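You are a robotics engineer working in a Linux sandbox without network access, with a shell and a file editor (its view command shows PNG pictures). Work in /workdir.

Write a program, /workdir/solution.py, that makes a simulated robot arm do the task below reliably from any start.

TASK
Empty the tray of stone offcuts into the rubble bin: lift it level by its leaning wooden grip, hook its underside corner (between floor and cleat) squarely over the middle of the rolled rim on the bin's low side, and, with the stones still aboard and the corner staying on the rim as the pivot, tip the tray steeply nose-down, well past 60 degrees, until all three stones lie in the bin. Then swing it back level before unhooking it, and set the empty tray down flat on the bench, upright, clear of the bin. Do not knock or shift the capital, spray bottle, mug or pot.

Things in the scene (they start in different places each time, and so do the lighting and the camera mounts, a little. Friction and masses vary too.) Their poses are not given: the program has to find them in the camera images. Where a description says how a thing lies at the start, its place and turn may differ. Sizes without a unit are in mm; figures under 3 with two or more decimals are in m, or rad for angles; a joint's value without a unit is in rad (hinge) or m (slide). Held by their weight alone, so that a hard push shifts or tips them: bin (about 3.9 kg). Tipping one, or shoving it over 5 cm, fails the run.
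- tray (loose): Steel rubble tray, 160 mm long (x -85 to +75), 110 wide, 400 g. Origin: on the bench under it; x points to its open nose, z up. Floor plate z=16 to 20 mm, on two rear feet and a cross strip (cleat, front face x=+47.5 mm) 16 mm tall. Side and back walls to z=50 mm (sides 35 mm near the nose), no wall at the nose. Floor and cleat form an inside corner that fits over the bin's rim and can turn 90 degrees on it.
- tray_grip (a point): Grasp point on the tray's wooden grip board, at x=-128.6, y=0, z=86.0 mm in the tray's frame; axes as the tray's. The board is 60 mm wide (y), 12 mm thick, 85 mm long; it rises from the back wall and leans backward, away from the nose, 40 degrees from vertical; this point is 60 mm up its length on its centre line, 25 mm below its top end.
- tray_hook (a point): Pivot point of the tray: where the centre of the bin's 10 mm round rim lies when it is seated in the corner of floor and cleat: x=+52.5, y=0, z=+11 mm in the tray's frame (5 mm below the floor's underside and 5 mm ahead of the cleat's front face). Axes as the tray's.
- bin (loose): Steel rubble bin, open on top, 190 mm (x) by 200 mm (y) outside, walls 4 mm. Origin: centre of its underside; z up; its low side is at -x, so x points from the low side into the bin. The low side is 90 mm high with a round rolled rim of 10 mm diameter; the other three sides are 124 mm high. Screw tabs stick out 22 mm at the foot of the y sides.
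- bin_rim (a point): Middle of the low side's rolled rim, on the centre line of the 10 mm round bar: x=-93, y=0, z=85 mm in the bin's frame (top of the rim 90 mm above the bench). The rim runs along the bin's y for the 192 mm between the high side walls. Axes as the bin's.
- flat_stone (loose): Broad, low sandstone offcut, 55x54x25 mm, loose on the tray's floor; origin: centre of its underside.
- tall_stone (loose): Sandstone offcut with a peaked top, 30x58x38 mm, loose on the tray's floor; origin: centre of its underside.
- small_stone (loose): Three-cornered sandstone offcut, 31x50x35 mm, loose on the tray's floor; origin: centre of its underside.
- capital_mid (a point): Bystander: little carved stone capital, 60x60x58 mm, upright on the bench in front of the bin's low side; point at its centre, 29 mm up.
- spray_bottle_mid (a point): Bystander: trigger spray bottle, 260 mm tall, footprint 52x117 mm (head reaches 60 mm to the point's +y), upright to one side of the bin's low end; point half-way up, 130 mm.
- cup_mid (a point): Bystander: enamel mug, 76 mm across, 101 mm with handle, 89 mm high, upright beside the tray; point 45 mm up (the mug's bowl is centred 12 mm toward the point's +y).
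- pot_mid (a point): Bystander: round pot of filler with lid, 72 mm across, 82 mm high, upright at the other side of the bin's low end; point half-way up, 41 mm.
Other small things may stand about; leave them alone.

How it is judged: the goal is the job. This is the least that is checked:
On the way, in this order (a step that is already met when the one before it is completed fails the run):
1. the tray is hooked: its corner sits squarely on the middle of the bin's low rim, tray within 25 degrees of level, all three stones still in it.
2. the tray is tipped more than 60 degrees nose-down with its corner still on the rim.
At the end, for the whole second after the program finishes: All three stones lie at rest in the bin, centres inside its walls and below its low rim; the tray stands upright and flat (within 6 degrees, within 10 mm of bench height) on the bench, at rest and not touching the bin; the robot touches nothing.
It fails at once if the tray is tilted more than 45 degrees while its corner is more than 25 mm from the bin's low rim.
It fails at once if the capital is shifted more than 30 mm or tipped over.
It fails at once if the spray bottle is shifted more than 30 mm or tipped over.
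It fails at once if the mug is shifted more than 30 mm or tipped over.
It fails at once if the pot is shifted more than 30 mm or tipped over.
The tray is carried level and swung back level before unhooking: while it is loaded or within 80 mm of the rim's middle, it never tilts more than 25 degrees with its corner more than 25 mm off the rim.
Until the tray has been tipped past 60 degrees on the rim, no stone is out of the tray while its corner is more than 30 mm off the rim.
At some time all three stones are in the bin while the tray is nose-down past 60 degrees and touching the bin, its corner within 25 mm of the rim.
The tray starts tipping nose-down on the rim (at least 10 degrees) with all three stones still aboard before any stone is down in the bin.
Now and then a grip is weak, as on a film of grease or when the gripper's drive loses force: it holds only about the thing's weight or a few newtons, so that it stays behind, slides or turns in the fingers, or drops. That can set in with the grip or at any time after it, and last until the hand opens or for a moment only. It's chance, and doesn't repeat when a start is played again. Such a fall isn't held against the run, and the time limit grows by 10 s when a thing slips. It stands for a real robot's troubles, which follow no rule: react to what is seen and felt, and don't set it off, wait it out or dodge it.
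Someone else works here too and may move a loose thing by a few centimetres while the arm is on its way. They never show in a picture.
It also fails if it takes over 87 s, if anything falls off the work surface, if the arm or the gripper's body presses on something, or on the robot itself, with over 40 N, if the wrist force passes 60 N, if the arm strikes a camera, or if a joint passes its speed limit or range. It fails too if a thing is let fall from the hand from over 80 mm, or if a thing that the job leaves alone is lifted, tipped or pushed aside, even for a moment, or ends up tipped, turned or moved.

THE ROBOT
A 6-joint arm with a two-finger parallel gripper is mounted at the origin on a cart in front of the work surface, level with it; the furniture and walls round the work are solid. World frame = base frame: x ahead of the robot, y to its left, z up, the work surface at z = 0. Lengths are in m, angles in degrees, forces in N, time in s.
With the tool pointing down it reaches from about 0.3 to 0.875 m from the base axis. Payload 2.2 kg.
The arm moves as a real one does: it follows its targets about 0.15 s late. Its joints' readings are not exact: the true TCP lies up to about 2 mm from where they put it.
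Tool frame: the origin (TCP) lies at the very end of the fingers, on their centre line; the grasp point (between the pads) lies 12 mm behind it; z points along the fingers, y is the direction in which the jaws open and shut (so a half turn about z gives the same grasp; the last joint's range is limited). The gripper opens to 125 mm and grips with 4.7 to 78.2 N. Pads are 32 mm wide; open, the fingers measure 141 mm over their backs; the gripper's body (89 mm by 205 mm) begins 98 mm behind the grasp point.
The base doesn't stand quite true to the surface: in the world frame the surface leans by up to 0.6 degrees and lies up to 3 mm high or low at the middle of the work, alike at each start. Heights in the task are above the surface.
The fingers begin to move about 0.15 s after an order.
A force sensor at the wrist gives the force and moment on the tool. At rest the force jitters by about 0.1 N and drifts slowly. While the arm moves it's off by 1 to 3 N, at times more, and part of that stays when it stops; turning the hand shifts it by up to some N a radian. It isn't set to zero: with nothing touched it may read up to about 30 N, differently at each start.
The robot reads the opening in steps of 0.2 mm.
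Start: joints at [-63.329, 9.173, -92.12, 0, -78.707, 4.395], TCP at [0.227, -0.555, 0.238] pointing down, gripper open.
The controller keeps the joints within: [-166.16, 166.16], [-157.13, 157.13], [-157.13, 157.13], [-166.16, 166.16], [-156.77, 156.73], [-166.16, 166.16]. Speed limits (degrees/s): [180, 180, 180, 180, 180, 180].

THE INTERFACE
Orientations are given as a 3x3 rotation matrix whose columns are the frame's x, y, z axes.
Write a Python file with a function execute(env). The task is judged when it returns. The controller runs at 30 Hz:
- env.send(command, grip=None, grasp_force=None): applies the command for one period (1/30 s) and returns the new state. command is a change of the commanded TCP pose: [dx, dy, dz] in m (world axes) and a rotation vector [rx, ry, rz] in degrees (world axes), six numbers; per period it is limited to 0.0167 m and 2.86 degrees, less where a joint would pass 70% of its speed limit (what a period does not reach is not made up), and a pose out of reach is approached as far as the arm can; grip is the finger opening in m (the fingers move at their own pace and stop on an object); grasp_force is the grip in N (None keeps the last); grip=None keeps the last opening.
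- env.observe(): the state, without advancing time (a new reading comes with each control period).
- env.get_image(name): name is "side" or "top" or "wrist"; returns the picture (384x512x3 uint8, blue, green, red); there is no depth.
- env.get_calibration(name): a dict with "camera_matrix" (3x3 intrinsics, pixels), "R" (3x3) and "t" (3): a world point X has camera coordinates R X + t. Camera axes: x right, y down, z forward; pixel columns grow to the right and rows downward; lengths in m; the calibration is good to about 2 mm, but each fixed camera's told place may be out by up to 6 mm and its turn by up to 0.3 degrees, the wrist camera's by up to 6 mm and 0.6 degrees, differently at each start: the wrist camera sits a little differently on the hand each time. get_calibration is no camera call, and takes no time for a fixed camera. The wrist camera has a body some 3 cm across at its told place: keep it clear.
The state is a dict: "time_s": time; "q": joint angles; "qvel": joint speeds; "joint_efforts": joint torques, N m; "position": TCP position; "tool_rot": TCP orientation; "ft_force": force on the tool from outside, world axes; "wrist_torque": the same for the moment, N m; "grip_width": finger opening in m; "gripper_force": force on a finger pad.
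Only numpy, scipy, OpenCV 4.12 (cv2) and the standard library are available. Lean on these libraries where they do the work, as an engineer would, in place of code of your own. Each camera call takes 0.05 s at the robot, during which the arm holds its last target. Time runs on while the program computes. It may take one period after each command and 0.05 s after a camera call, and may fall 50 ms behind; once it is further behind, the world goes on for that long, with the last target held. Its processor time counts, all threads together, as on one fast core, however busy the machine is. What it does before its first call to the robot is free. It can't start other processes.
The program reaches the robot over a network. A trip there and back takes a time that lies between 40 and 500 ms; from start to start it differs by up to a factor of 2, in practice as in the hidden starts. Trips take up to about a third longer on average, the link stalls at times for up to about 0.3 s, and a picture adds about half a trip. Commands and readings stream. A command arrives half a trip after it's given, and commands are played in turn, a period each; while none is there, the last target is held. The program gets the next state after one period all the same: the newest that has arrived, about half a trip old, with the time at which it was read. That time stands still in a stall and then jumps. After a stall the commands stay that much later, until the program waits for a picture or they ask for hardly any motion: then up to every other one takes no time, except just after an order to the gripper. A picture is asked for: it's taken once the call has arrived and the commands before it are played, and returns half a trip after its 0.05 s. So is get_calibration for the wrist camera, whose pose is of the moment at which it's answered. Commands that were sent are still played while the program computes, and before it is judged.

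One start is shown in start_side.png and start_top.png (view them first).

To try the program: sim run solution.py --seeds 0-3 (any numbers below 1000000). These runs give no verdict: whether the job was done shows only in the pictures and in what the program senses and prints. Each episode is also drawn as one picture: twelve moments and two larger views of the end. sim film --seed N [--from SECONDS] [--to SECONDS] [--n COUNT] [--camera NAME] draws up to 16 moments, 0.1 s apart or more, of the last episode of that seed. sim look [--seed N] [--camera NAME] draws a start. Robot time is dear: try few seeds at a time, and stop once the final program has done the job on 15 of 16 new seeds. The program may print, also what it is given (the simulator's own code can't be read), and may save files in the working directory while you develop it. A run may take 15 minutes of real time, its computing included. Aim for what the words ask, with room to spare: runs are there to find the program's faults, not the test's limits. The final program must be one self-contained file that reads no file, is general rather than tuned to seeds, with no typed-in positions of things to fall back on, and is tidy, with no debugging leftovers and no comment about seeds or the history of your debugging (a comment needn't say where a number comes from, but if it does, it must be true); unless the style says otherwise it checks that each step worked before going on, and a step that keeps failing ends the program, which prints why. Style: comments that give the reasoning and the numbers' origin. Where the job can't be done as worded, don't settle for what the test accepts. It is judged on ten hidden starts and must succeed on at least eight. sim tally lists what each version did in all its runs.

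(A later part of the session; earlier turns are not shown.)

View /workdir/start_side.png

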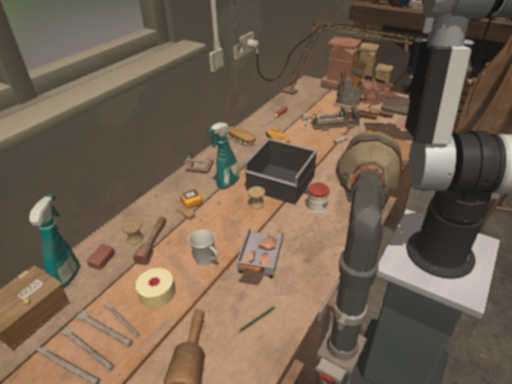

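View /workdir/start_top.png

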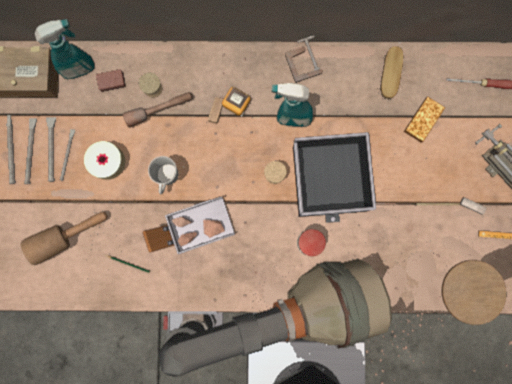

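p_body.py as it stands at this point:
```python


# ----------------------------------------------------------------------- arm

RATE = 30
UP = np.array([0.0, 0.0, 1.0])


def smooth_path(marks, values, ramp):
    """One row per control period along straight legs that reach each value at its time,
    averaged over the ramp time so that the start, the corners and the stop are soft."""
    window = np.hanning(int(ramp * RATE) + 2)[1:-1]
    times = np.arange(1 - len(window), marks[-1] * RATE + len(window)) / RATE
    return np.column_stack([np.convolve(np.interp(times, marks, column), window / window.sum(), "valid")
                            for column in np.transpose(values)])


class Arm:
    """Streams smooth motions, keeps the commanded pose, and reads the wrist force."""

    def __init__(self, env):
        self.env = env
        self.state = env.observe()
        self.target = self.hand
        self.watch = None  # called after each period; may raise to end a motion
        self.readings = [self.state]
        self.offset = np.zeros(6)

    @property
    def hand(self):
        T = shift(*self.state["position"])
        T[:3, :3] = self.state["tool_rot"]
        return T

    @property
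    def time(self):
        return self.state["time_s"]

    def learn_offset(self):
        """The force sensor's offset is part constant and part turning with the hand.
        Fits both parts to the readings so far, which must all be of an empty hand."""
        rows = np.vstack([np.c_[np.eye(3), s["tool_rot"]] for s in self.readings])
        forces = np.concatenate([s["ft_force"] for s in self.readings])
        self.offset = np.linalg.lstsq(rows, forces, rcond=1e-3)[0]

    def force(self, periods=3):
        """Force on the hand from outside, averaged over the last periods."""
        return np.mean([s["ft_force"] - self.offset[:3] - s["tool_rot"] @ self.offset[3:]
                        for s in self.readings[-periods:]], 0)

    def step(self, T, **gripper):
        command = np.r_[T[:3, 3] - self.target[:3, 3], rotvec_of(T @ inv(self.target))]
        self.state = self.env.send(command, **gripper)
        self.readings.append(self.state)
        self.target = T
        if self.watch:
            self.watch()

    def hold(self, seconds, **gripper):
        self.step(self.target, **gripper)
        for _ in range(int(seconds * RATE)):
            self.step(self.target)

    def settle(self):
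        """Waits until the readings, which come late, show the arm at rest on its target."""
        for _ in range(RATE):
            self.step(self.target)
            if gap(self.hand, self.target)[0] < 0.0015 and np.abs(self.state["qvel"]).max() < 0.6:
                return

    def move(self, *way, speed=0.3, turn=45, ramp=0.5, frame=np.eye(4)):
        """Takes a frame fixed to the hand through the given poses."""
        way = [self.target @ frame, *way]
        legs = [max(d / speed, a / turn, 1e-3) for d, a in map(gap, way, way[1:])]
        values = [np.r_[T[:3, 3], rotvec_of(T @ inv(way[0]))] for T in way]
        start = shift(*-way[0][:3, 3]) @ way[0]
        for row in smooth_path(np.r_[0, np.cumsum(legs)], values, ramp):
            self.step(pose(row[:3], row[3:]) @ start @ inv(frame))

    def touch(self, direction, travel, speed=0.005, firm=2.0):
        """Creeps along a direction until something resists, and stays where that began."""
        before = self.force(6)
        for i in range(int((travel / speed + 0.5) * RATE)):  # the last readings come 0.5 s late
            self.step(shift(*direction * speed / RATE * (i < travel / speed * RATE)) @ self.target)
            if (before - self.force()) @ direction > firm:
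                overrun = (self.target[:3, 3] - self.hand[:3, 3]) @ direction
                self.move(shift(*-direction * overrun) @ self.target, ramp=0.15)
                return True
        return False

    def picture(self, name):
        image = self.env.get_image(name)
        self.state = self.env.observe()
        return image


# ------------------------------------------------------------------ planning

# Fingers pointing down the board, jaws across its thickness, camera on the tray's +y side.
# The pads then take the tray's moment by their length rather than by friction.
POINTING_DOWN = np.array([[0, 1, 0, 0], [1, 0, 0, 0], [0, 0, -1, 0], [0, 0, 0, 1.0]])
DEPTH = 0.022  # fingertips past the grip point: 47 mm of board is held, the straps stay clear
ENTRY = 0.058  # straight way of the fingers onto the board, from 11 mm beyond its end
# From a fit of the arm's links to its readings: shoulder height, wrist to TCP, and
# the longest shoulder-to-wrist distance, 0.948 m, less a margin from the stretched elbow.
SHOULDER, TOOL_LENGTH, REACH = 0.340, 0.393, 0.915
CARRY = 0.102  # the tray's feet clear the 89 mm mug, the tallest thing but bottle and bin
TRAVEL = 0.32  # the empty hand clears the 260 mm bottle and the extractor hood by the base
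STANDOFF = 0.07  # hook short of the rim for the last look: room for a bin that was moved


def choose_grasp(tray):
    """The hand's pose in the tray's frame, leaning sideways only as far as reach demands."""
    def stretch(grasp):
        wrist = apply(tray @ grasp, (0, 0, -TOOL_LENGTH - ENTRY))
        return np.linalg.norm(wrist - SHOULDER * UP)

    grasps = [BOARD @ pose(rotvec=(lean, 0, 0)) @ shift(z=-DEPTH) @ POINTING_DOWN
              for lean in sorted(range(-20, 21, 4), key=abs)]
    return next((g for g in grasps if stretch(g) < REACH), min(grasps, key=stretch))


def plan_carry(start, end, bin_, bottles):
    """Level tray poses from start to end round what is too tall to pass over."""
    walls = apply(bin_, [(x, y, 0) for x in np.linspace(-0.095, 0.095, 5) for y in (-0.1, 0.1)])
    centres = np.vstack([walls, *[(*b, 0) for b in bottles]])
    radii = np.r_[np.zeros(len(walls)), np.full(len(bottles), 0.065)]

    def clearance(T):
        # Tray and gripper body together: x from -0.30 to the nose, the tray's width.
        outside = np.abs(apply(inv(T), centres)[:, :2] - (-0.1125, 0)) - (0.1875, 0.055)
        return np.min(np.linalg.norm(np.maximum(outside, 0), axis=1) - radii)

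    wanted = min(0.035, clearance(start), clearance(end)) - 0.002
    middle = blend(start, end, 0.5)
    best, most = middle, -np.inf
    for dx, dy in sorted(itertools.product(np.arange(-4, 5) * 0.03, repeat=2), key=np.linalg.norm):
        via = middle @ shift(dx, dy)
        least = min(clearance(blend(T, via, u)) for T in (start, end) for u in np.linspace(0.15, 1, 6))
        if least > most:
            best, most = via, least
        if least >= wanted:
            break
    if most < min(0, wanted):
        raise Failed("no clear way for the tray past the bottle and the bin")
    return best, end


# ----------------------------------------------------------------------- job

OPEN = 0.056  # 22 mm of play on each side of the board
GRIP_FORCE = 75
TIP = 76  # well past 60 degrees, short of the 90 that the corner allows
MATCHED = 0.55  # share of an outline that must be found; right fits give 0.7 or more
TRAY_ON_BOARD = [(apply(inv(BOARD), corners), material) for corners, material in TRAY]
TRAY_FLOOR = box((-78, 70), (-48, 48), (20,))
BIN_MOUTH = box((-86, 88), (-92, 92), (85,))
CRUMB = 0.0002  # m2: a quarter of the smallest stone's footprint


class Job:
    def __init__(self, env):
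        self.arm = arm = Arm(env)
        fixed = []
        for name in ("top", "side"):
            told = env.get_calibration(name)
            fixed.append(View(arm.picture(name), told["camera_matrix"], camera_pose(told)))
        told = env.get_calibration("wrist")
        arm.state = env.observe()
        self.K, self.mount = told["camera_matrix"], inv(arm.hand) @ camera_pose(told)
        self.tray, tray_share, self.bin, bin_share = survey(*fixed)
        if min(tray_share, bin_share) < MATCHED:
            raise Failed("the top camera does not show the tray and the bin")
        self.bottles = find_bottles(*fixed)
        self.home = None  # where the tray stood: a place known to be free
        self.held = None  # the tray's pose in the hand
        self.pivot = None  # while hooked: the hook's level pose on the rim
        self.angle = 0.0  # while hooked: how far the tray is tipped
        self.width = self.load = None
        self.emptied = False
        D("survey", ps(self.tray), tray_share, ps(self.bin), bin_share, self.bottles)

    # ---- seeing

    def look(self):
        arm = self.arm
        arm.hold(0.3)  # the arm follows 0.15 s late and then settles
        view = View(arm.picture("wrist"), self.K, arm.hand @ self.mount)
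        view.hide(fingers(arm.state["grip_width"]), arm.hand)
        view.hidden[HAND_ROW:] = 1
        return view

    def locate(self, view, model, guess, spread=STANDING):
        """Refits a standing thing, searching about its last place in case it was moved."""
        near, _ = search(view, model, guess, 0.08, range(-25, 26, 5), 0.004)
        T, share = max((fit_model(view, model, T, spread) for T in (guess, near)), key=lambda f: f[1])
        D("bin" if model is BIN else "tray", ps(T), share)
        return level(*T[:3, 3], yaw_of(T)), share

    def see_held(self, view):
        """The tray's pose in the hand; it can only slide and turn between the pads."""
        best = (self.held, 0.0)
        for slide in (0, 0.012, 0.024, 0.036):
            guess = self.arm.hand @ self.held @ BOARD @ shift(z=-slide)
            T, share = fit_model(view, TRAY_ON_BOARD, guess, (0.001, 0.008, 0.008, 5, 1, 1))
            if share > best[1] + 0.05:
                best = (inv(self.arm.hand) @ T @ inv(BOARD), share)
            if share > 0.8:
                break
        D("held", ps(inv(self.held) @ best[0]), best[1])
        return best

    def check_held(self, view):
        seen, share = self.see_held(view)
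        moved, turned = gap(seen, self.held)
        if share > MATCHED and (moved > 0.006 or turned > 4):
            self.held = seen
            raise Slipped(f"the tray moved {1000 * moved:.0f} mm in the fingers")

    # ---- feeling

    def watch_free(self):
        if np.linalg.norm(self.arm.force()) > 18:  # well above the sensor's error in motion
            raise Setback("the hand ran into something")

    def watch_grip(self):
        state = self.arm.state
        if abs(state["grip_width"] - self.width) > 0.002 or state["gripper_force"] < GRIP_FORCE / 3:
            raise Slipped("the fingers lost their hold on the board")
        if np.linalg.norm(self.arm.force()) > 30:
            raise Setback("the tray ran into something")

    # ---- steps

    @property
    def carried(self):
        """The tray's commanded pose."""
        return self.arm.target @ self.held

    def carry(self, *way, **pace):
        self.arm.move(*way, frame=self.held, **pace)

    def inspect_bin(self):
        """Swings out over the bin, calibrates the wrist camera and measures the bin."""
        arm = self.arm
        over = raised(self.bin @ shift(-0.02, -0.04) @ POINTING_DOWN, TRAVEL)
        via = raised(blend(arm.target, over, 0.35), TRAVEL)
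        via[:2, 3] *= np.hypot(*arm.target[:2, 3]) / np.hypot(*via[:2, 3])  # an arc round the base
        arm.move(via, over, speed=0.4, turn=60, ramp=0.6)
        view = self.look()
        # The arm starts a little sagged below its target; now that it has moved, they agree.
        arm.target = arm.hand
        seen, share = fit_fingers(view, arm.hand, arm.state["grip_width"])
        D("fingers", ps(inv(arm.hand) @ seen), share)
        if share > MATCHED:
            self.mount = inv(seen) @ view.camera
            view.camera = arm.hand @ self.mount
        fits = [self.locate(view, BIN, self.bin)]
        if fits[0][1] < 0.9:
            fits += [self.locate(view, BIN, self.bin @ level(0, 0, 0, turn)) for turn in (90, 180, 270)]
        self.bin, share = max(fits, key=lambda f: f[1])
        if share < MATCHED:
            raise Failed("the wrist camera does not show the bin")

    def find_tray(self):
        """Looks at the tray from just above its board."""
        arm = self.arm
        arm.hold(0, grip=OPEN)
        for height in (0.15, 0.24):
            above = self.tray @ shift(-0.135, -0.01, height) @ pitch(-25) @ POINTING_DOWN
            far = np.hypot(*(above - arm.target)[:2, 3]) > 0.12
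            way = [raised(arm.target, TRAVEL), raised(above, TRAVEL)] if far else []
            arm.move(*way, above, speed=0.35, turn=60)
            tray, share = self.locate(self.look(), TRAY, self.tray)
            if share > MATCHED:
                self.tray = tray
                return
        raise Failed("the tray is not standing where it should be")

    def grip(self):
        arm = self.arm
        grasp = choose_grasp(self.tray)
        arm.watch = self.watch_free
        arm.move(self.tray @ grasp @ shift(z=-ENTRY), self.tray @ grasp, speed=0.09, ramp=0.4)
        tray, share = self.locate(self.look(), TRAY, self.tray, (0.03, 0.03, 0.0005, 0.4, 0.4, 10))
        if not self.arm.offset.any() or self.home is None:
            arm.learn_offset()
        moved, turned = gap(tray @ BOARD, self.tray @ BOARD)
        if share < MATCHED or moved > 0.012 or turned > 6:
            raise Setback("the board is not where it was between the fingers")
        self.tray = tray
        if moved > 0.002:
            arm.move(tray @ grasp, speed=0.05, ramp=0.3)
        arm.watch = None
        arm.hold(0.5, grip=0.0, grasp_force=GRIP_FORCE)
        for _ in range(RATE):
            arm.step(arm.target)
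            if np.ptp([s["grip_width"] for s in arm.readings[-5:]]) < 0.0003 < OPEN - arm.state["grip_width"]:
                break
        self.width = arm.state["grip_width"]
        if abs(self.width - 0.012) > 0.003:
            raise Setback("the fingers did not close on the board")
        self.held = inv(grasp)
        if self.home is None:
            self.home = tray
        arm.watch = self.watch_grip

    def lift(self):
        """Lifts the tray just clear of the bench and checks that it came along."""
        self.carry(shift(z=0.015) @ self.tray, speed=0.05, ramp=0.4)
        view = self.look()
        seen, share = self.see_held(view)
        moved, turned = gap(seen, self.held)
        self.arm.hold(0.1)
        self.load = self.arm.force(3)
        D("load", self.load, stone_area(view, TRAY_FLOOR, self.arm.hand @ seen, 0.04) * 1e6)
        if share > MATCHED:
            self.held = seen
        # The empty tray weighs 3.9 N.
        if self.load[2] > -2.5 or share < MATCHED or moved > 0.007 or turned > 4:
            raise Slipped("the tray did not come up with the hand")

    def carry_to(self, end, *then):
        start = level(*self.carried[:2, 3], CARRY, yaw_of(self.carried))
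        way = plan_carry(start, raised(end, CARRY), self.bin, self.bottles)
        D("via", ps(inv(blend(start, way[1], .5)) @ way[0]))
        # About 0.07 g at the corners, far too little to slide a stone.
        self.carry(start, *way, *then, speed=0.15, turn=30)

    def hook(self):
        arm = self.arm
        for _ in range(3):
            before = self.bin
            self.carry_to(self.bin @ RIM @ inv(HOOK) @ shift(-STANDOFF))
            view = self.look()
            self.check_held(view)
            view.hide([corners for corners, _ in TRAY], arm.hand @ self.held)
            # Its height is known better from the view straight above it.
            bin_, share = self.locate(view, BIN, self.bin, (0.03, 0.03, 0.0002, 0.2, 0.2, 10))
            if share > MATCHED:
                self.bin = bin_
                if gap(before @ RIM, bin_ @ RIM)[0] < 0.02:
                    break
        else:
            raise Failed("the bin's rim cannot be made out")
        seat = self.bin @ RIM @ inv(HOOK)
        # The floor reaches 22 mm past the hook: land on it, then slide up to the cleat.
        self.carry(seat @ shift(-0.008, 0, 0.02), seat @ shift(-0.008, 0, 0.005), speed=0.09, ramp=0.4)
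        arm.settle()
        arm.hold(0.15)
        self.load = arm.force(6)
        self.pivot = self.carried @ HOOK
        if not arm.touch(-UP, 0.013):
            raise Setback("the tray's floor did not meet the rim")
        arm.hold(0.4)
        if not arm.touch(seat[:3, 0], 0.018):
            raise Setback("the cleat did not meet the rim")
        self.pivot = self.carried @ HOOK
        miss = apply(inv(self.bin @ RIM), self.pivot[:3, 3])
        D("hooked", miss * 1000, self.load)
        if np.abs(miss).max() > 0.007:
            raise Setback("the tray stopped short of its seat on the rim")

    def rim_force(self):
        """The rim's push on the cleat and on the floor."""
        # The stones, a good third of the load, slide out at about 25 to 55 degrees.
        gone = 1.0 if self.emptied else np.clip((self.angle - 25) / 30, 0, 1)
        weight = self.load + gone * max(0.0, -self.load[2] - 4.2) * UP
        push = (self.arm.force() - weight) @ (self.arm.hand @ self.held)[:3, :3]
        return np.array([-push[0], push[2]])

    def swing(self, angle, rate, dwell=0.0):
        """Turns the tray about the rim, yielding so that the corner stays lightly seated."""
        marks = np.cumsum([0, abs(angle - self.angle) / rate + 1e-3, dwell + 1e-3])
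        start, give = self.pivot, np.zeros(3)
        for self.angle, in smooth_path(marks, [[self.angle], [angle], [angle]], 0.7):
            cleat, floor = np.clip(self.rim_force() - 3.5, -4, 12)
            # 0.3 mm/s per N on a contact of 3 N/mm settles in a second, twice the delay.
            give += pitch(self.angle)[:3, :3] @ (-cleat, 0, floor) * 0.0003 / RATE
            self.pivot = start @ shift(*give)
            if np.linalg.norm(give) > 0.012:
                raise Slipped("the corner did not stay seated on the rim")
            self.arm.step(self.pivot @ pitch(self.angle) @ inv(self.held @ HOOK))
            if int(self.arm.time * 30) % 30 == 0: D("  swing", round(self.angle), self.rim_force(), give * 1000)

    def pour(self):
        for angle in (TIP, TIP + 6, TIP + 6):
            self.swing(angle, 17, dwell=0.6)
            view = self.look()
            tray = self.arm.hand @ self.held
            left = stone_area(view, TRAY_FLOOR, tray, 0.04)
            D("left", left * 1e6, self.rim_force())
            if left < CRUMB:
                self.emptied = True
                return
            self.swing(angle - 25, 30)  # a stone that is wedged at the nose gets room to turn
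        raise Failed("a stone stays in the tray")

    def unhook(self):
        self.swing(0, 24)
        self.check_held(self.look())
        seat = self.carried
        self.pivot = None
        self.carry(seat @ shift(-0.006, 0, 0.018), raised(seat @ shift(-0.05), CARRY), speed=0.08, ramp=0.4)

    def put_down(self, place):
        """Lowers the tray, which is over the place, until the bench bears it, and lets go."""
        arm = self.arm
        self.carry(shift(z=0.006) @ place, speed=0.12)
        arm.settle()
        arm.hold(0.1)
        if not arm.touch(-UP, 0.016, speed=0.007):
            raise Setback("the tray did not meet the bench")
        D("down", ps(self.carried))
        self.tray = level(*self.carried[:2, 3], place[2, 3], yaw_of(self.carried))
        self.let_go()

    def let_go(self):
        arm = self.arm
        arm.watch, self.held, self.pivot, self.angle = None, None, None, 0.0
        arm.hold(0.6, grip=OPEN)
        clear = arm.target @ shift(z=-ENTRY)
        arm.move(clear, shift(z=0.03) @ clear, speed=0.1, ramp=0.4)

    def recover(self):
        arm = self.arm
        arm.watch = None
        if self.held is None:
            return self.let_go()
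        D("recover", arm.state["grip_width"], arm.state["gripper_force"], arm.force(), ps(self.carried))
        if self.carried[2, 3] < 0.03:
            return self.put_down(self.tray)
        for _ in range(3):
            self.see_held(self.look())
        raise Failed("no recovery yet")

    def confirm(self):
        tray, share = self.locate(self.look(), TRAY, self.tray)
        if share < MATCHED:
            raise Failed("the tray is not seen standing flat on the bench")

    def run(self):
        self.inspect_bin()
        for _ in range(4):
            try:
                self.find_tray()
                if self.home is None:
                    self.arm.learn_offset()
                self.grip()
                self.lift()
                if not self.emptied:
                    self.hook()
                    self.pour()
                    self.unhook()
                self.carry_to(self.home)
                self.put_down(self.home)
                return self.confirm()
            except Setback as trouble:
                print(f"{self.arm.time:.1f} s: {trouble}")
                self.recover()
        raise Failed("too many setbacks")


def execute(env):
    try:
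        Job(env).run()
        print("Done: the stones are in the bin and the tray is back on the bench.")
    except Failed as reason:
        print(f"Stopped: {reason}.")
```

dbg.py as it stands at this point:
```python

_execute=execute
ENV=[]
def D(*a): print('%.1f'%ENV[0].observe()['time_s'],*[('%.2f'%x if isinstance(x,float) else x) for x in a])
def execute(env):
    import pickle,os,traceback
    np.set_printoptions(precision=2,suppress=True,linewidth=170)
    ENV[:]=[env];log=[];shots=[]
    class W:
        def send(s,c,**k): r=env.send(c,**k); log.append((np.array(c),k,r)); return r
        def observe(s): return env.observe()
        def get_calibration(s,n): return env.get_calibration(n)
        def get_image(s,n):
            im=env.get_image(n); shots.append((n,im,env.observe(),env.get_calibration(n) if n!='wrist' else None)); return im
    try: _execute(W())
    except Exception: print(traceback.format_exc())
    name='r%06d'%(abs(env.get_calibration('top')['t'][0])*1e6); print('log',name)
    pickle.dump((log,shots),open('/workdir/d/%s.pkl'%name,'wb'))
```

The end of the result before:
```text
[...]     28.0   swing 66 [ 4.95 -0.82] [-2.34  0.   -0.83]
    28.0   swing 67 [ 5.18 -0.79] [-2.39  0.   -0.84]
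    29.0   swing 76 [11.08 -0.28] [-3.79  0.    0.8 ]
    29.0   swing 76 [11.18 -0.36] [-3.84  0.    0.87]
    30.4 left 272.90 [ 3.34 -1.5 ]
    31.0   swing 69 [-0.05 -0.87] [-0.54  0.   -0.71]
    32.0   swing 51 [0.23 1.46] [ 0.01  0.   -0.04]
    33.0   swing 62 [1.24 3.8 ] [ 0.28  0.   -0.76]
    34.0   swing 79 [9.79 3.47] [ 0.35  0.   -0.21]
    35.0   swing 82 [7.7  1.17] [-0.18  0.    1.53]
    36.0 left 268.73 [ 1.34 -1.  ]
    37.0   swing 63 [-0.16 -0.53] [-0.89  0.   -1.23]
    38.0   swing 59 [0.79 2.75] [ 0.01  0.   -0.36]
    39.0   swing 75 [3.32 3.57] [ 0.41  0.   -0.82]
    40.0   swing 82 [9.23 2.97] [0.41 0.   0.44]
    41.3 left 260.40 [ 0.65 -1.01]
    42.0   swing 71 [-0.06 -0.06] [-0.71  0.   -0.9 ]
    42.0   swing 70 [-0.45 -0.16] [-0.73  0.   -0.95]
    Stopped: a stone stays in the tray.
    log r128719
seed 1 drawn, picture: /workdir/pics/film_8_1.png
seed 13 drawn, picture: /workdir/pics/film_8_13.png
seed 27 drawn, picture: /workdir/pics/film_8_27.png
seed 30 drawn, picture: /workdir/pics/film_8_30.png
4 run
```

```bash
cd /workdir; python3 pl.py r103731 10 34; python3 -c "
import pickle,cv2,numpy as np
R=[]
for n in 'r142952 r156950 r103731 r128719'.split():
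    sh=pickle.load(open('d/%s.pkl'%n,'rb'))[1]
    R.append(np.hstack([cv2.resize(sh[i][1][80:300,180:512],None,fx=1.9,fy=1.9,interpolation=cv2.INTER_CUBIC) for i in (5,6,7)]))
cv2.imwrite('m2.png',np.vstack(R))"
```

View /workdir/m2.png

View /workdir/m.png

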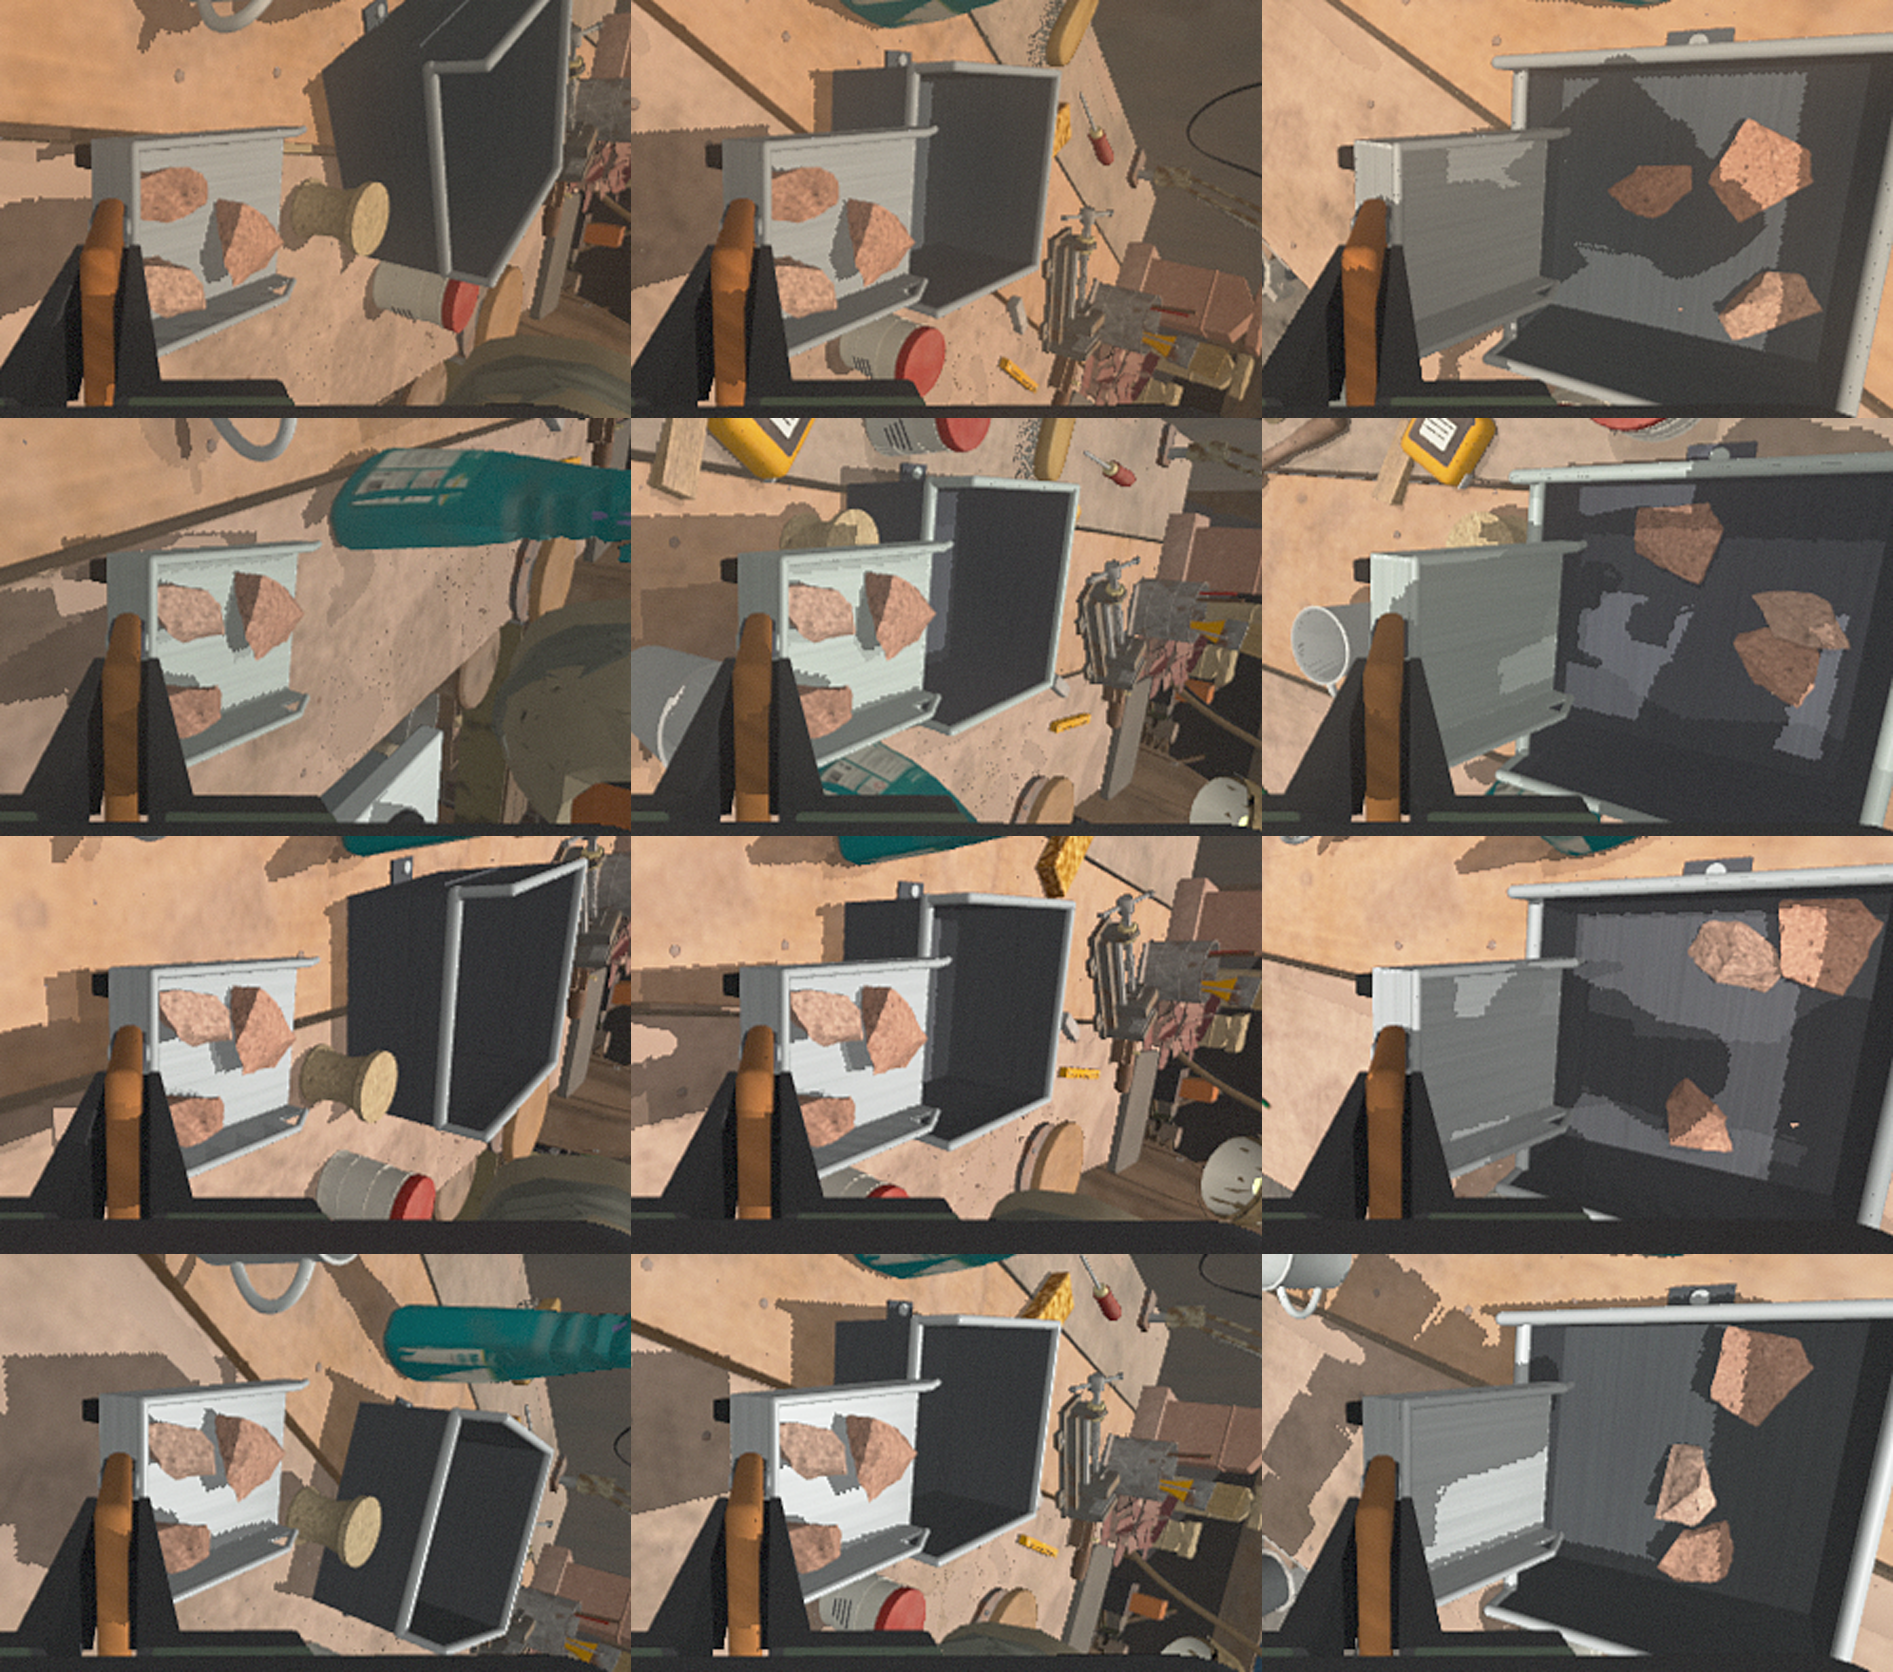

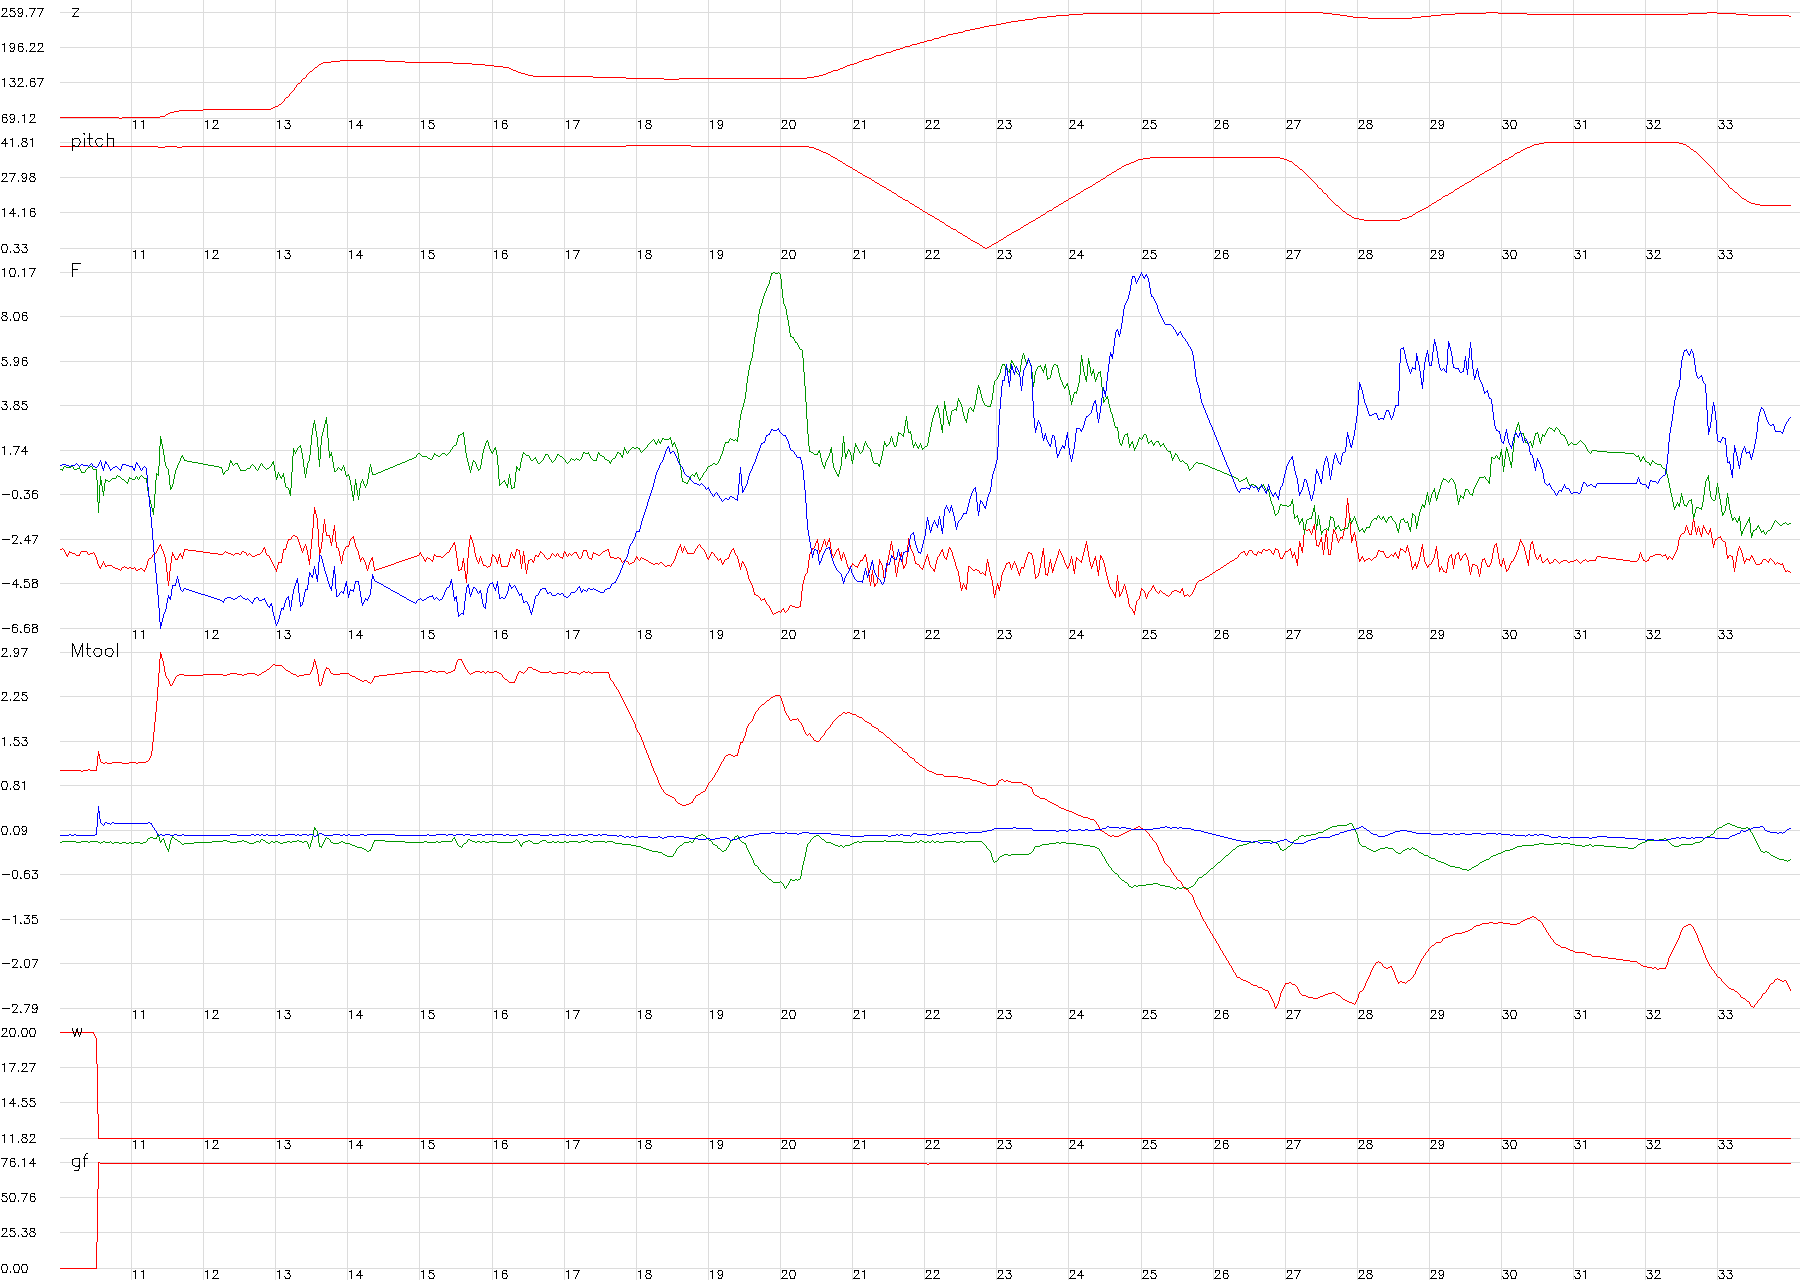

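```bash
cd /workdir; python3 - <<'E'
s=open('p_body.py').read()
s=s.replace('''            left = stone_area(view, TRAY_FLOOR, tray, 0.04)
''','''            view.hide([corners for corners, material in TRAY if material == WOOD], tray)
            left = stone_area(view, TRAY_FLOOR, tray, 0.04)
''')
s=s.replace('''            # Its height is known better from the view straight above it.
            bin_, share = self.locate(view, BIN, self.bin, (0.03, 0.03, 0.0002, 0.2, 0.2, 10))
            if share > MATCHED:
                self.bin = bin_
                if gap(before @ RIM, bin_ @ RIM)[0] < 0.02:
                    break
''','''            bin_, share = self.locate(view, BIN, self.bin, (0.03, 0.03, 0.004, 0.6, 0.6, 10))
            if share > MATCHED:
                # The view from straight above was the more exact, unless the bin was moved.
                moved, turned = gap(self.bin @ RIM, bin_ @ RIM)
                if moved > 0.008 or turned > 2:
                    self.bin = raised(bin_, self.bin[2, 3])
                if moved < 0.02:
                    break
''').replace("            before = self.bin\n","")
s=s.replace("self.rim_force() - 3.5, -4, 12","self.rim_force() - 4.5, -4, 6")
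s=s.replace("""            if int(self.arm.time * 30) % 30 == 0: D(""","""            if len(self.arm.readings) % 30 == 0: D(""")
open('p_body.py','w').write(s)
s=open('dbg.py').read()
s=s.replace("def send(s,c,**k): r=env.send(c,**k); log.append((np.array(c),k,r)); return r","""def send(s,c,**k):
            if FAULT:
                t=env.observe()['time_s']
                if ST['t0'] is None and ST.get('mark') is not None and t>=ST['mark']+FAULT[1]: ST['t0']=t; ST['on']=True; print('FAULT at',t)
                if ST['on'] and (t>ST['t0']+FAULT[2] or (k.get('grip') or 0)>0.015): ST['on']=False; k.setdefault('grasp_force',GRIP_FORCE)
                if ST['on']: k['grasp_force']=FAULT[3]
            r=env.send(c,**k); log.append((np.array(c),k,r)); return r""")
s=s.replace("    class W:","""    ST={'t0':None,'on':False}
    if FAULT:
        f0=getattr(Job,FAULT[0])
        def g(self,*a,**k): ST.setdefault('mark',self.arm.time); return f0(self,*a,**k)
        setattr(Job,FAULT[0],g)
    class W:""")
open('dbg.py','w').write(s)
E
cat > mk.sh <<'E'
cat p_head.py p_body.py dv.py dbg.py > ${2:-test.py}; echo "FAULT=${1:-None}" >> ${2:-test.py}
E
sh mk.sh "('hook',1.2,99,5)" f1.py; sim run f1.py --seeds 2; sim film --seed 2 --from 13.5 --to 16.5 --n 12 --camera wrist
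```

```text
seed 2: ran (16.77 s, 0.55 s of it while the program computed)
  peaks (forces smoothed over 0.04 s; joint_speed as a share of its limit): {'wrist_N': 9.39, 'joint_speed': 0.28}
  printed:
    1.0 survey [549.2 280.6 0.2 | -0.0 -0.0 -89.5] 0.79 [640.0 -194.2 -0.3 | 0.1 -0.1 -84.0] 0.99 [array([ 0.8 , -0.08]), array([0.93, 0.66])]
    3.6 fingers [-3.5 0.8 -0.5 | -0.1 -0.0 0.1] 1.00
    3.7 bin [636.5 -196.1 -2.8 | 0.1 -0.0 -84.1] 1.00
    7.2 tray [543.6 278.3 -0.2 | -0.1 0.1 -89.2] 0.91
    9.4 tray [543.6 278.2 -0.1 | 0.0 0.2 -88.9] 0.94
    11.5 held [-2.2 -0.3 1.4 | 0.1 0.3 0.0] 0.97
    11.7 load [-0.07 -0.   -6.81] 3825.01
    11.7 via [0.0 0.0 0.0 | 0.0 0.0 -0.0]
    FAULT at 12.875
    13.1 s: the fingers lost their hold on the board
    13.1 recover 0.01 5.05 [ 0.44 -0.46 -5.67] [566.6 194.2 102.0 | 0.0 0.0 -87.3]
    13.9 held [4.2 3.6 -0.8 | 1.5 -0.8 0.5] 0.16
    14.6 held [22.0 8.8 -23.5 | 2.8 -0.6 1.6] 0.27
    15.4 held [4.6 9.8 -0.1 | 2.2 -1.0 1.1] 0.22
    Stopped: no recovery yet.
    log r154883
seed 2 drawn, picture: /workdir/pics/film_9_2.png
1 run
picture: /workdir/pics/part_0_2.png
```

View /workdir/pics/part_0_2.png

```bash
cd /workdir; python3 -c "
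import pickle,numpy as np
np.set_printoptions(precision=2,suppress=True)
for c,k,s in pickle.load(open('d/r154883.pkl','rb'))[0]:
    if 12.8<s['time_s']<14.2: print(s['time_s'],s['grip_width'],round(s['gripper_force'],1),s['ft_force'],s['wrist_torque'])
"; sh mk.sh; sim run test.py --seeds 100-103 | grep -v swing
```

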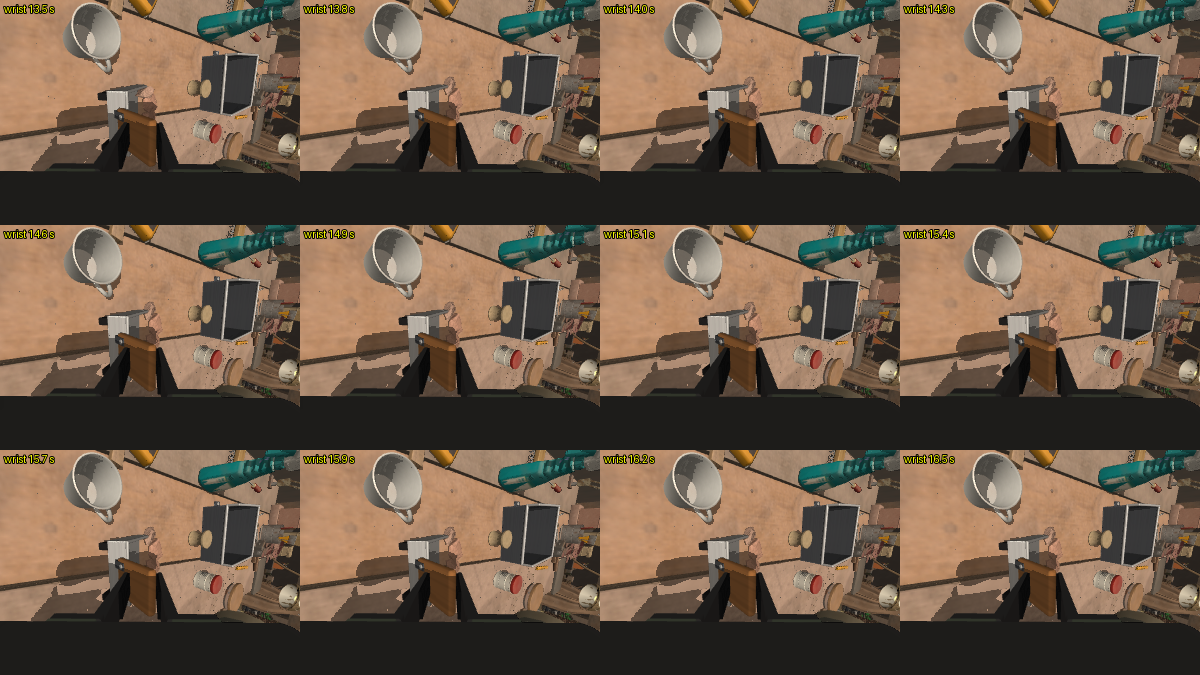

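```text
12.8083 0.011819999999999999 75.1 [ -1.51   1.86 -16.81] [ 2.99  0.14 -0.12]
12.8417 0.011819999999999999 75.1 [ -0.26   3.48 -17.41] [ 3.16  0.03 -0.  ]
12.875 0.011819999999999999 75.1 [ -0.69   3.66 -16.72] [ 3.17 -0.03  0.07]
12.9083 0.011819999999999999 75.1 [ -1.74   1.4  -17.08] [ 2.81  0.11 -0.06]
12.9417 0.011819999999999999 75.1 [ -1.59   0.05 -16.22] [ 2.68  0.14 -0.12]
12.9667 0.011819999999999999 75.1 [ -0.72  -0.92 -17.48] [ 2.76  0.09 -0.08]
13.0 0.011819999999999999 75.1 [ -0.77  -0.54 -18.66] [2.9  0.03 0.01]
13.0333 0.011819999999999999 75.1 [ -0.74  -0.15 -18.61] [2.97 0.02 0.02]
13.0667 0.011819999999999999 75.1 [ -0.52  -0.19 -19.11] [ 2.94  0.05 -0.01]
13.1 0.013593 5.1 [  0.35  -2.34 -14.72] [ 1.59 -0.02  0.03]
13.1333 0.016745 5.1 [ -1.26  -1.51 -16.19] [ 1.92  0.13 -0.09]
13.1667 0.021276 5.0 [  0.28  -1.94 -15.62] [ 1.89  0.03 -0.03]
13.2 0.026989 4.7 [  0.09  -2.4  -17.39] [ 2.02  0.03 -0.01]
13.2417 0.034672 4.1 [ -0.12  -1.28 -18.07] [2.12 0.03 0.  ]
13.2667 0.038612 3.9 [ -0.28   1.34 -17.65] [ 2.2   0.05 -0.01]
13.3 0.040778999999999996 2.8 [ -0.04   9.06 -15.55] [ 3.06 -0.06  0.11]
13.3333 0.039793999999999996 4.3 [ -1.13   0.21 -15.18] [ 1.98  0.04 -0.02]
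13.375 0.039793999999999996 4.4 [ -0.16  -0.82 -15.8 ] [ 2.04  0.1  -0.07]
13.4 0.039597 4.2 [  0.    -1.36 -15.53] [ 1.96  0.03 -0.02]
13.4333 0.0394 4.0 [ -0.39  -2.14 -15.85] [1.81 0.02 0.01]
13.8917 0.036247999999999996 4.0 [ -0.56  -0.49 -15.83] [2.   0.08 0.01]
13.925 0.036247999999999996 4.0 [ -0.27  -0.2  -15.8 ] [ 1.98  0.08 -0.01]
13.9583 0.036247999999999996 4.0 [ -0.43  -0.04 -15.64] [1.99 0.09 0.  ]
13.9833 0.036247999999999996 4.0 [ -0.56  -0.23 -15.87] [ 1.99  0.09 -0.  ]
14.025 0.036247999999999996 3.9 [ -0.68  -0.09 -15.78] [ 1.99  0.09 -0.01]
14.05 0.036247999999999996 3.9 [ -0.39  -0.11 -15.48] [ 1.98  0.09 -0.  ]
14.0833 0.036247999999999996 4.0 [ -0.55  -0.31 -15.77] [1.98 0.09 0.  ]
14.1167 0.036247999999999996 4.0 [ -0.44  -0.3  -15.83] [1.98 0.07 0.  ]
14.1583 0.036247999999999996 4.0 [ -0.37  -0.37 -15.55] [ 1.99  0.08 -0.  ]
14.1917 0.036247999999999996 3.9 [ -0.68  -0.19 -15.68] [ 1.98  0.1  -0.  ]
seed 100: stopped at 6.14 s: the arm or the gripper's body pressed on something with over 40 N (gripper body/arm wrist3 on window_c0) (6.14 s, 0.24 s of it while the program computed)
  peaks (forces smoothed over 0.04 s; joint_speed as a share of its limit): {'wrist_N': 44.24, 'joint_speed': 0.68}
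  printed:
    1.0 survey [642.6 -47.0 0.0 | 0.0 -0.0 -179.9] 0.62 [583.7 -89.2 -0.5 | 0.1 -0.1 -94.1] 0.99 [array([0.42, 0.08]), array([0.98, 0.63])]
    3.9 fingers [-2.9 -0.8 -1.4 | -0.0 -0.0 0.1] 0.94
    4.0 bin [586.9 -82.3 -1.4 | 0.2 -0.0 -94.4] 1.00
seed 101: ran (42.93 s, 0.47 s of it while the program computed)
  peaks (forces smoothed over 0.04 s; joint_speed as a share of its limit): {'wrist_N': 9.04, 'joint_speed': 0.33}
  printed:
    1.2 survey [488.0 290.8 0.1 | -0.0 0.0 -86.0] 0.94 [593.0 -104.8 -0.5 | 0.0 -0.1 -72.1] 1.00 [array([ 0.73, -0.  ]), array([0.93, 0.65])]
    4.0 fingers [-2.1 0.3 -2.9 | 0.0 -0.0 -0.0] 0.93
    4.1 bin [592.1 -105.8 -2.5 | 0.1 -0.0 -71.8] 1.00
    7.5 tray [487.6 290.8 -0.3 | -0.1 0.1 -86.0] 0.86
    9.8 tray [487.1 290.5 -0.3 | 0.0 0.2 -86.0] 0.89
    12.1 held [-1.9 -1.2 1.1 | -0.5 0.4 -0.3] 0.92
    12.2 load [-0.24 -0.45 -6.72] 3522.16
    12.2 via [0.0 0.0 0.0 | 0.0 0.0 -0.0]
    15.4 held [-1.7 0.5 2.4 | 0.3 -0.0 0.8] 0.89
    15.5 bin [593.6 -106.6 -2.1 | -0.1 0.3 -71.9] 0.98
    21.4 hooked [-1.04  0.    0.95] [-0.14 -0.31 -6.54]
    28.0 left 0.00 [ 2.03 -1.02]
    32.6 held [-1.8 -0.7 4.4 | -0.0 -0.4 0.1] 0.94
    33.9 via [0.0 -0.0 0.0 | 0.0 0.0 0.0]
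    38.8 down [487.1 290.5 1.9 | 0.0 0.0 -86.0]
    41.5 tray [486.8 288.8 -0.5 | -0.0 0.2 -86.1] 0.90
    Done: the stones are in the bin and the tray is back on the bench.
    log r112800
seed 102: ran (42.13 s, 0.53 s of it while the program computed)
  peaks (forces smoothed over 0.04 s; joint_speed as a share of its limit): {'wrist_N': 10.06, 'joint_speed': 0.3}
  printed:
    1.1 survey [481.5 233.5 0.1 | -0.0 0.0 -77.1] 0.85 [577.9 -67.5 0.1 | 0.0 -0.0 -93.4] 1.00 [array([0.42, 0.07]), array([0.93, 0.65])]
    4.1 fingers [3.2 -0.8 3.5 | -0.0 -0.0 0.0] 1.00
    4.1 bin [572.8 -73.0 -2.2 | 0.0 -0.0 -93.4] 1.00
    7.2 tray [476.6 228.5 -0.5 | -0.1 0.3 -77.2] 0.90
    9.5 tray [476.0 229.0 -0.5 | 0.0 0.1 -77.0] 0.87
    11.8 held [-1.5 -0.4 0.8 | 0.2 0.3 0.3] 0.93
    11.9 load [-0.05 -0.1  -6.72] 3535.06
    11.9 via [-30.0 0.0 0.0 | 0.0 0.0 0.0]
    14.7 held [-1.7 0.3 3.2 | -0.1 -0.3 0.1] 0.97
    14.8 bin [572.5 -76.0 -1.3 | -0.2 0.2 -93.2] 0.97
    20.9 hooked [-0.18  0.    0.86] [-0.06  0.1  -6.63]
    27.4 left 0.00 [7.59 2.11]
    32.1 held [-1.0 0.4 4.1 | -0.1 -0.5 0.0] 0.97
    33.3 via [-30.0 0.0 0.0 | 0.0 0.0 0.0]
    38.0 down [476.0 229.0 0.9 | 0.0 0.0 -77.0]
    40.7 tray [476.9 227.8 -0.5 | -0.0 0.2 -76.9] 0.92
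    Done: the stones are in the bin and the tray is back on the bench.
    log r174692
seed 103: ran (43.39 s, 0.51 s of it while the program computed)
  peaks (forces smoothed over 0.04 s; joint_speed as a share of its limit): {'wrist_N': 10.52, 'joint_speed': 0.36}
  printed:
    1.1 survey [422.7 313.0 0.1 | 0.0 0.0 -72.6] 0.96 [554.7 -106.2 -0.7 | 0.0 -0.1 -61.2] 0.99 [array([0.64, 0.04]), array([0.93, 0.66])]
    4.0 fingers [-1.8 2.3 -0.8 | -0.0 -0.0 0.1] 0.94
    4.1 bin [554.3 -119.5 -1.8 | 0.0 -0.1 -61.4] 1.00
    7.5 tray [422.0 300.4 -0.6 | -0.0 0.4 -72.5] 0.90
    9.7 tray [421.9 300.9 -0.6 | -0.0 0.3 -72.7] 0.93
    11.9 held [-1.8 -0.4 1.0 | -0.5 0.3 -0.4] 0.94
    12.0 load [-0.08 -0.25 -6.46] 1628.91
    12.0 via [0.0 0.0 0.0 | 0.0 0.0 -0.0]
    15.4 held [-0.5 -0.9 0.9 | -1.0 -0.1 -0.7] 0.96
    15.4 bin [556.0 -121.4 -1.6 | -0.0 0.1 -61.4] 0.96
    21.7 hooked [ 0.27 -0.   -0.51] [ 0.15 -0.22 -6.43]
    28.2 left 0.00 [ 1.51 -1.35]
    32.9 held [0.0 -2.2 2.4 | -1.3 -0.5 -1.1] 0.94
    34.1 via [0.0 0.0 0.0 | 0.0 0.0 -0.0]
    39.3 down [421.9 300.9 1.0 | 0.0 0.0 -72.7]
    41.9 tray [421.8 299.3 -0.7 | -0.1 0.3 -72.7] 0.94
    Done: the stones are in the bin and the tray is back on the bench.
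    log r133540
seed 100 drawn, picture: /workdir/pics/film_13_100.png
seed 101 drawn, picture: /workdir/pics/film_13_101.png
seed 102 drawn, picture: /workdir/pics/film_13_102.png
seed 103 drawn, picture: /workdir/pics/film_13_103.png
4 run
```

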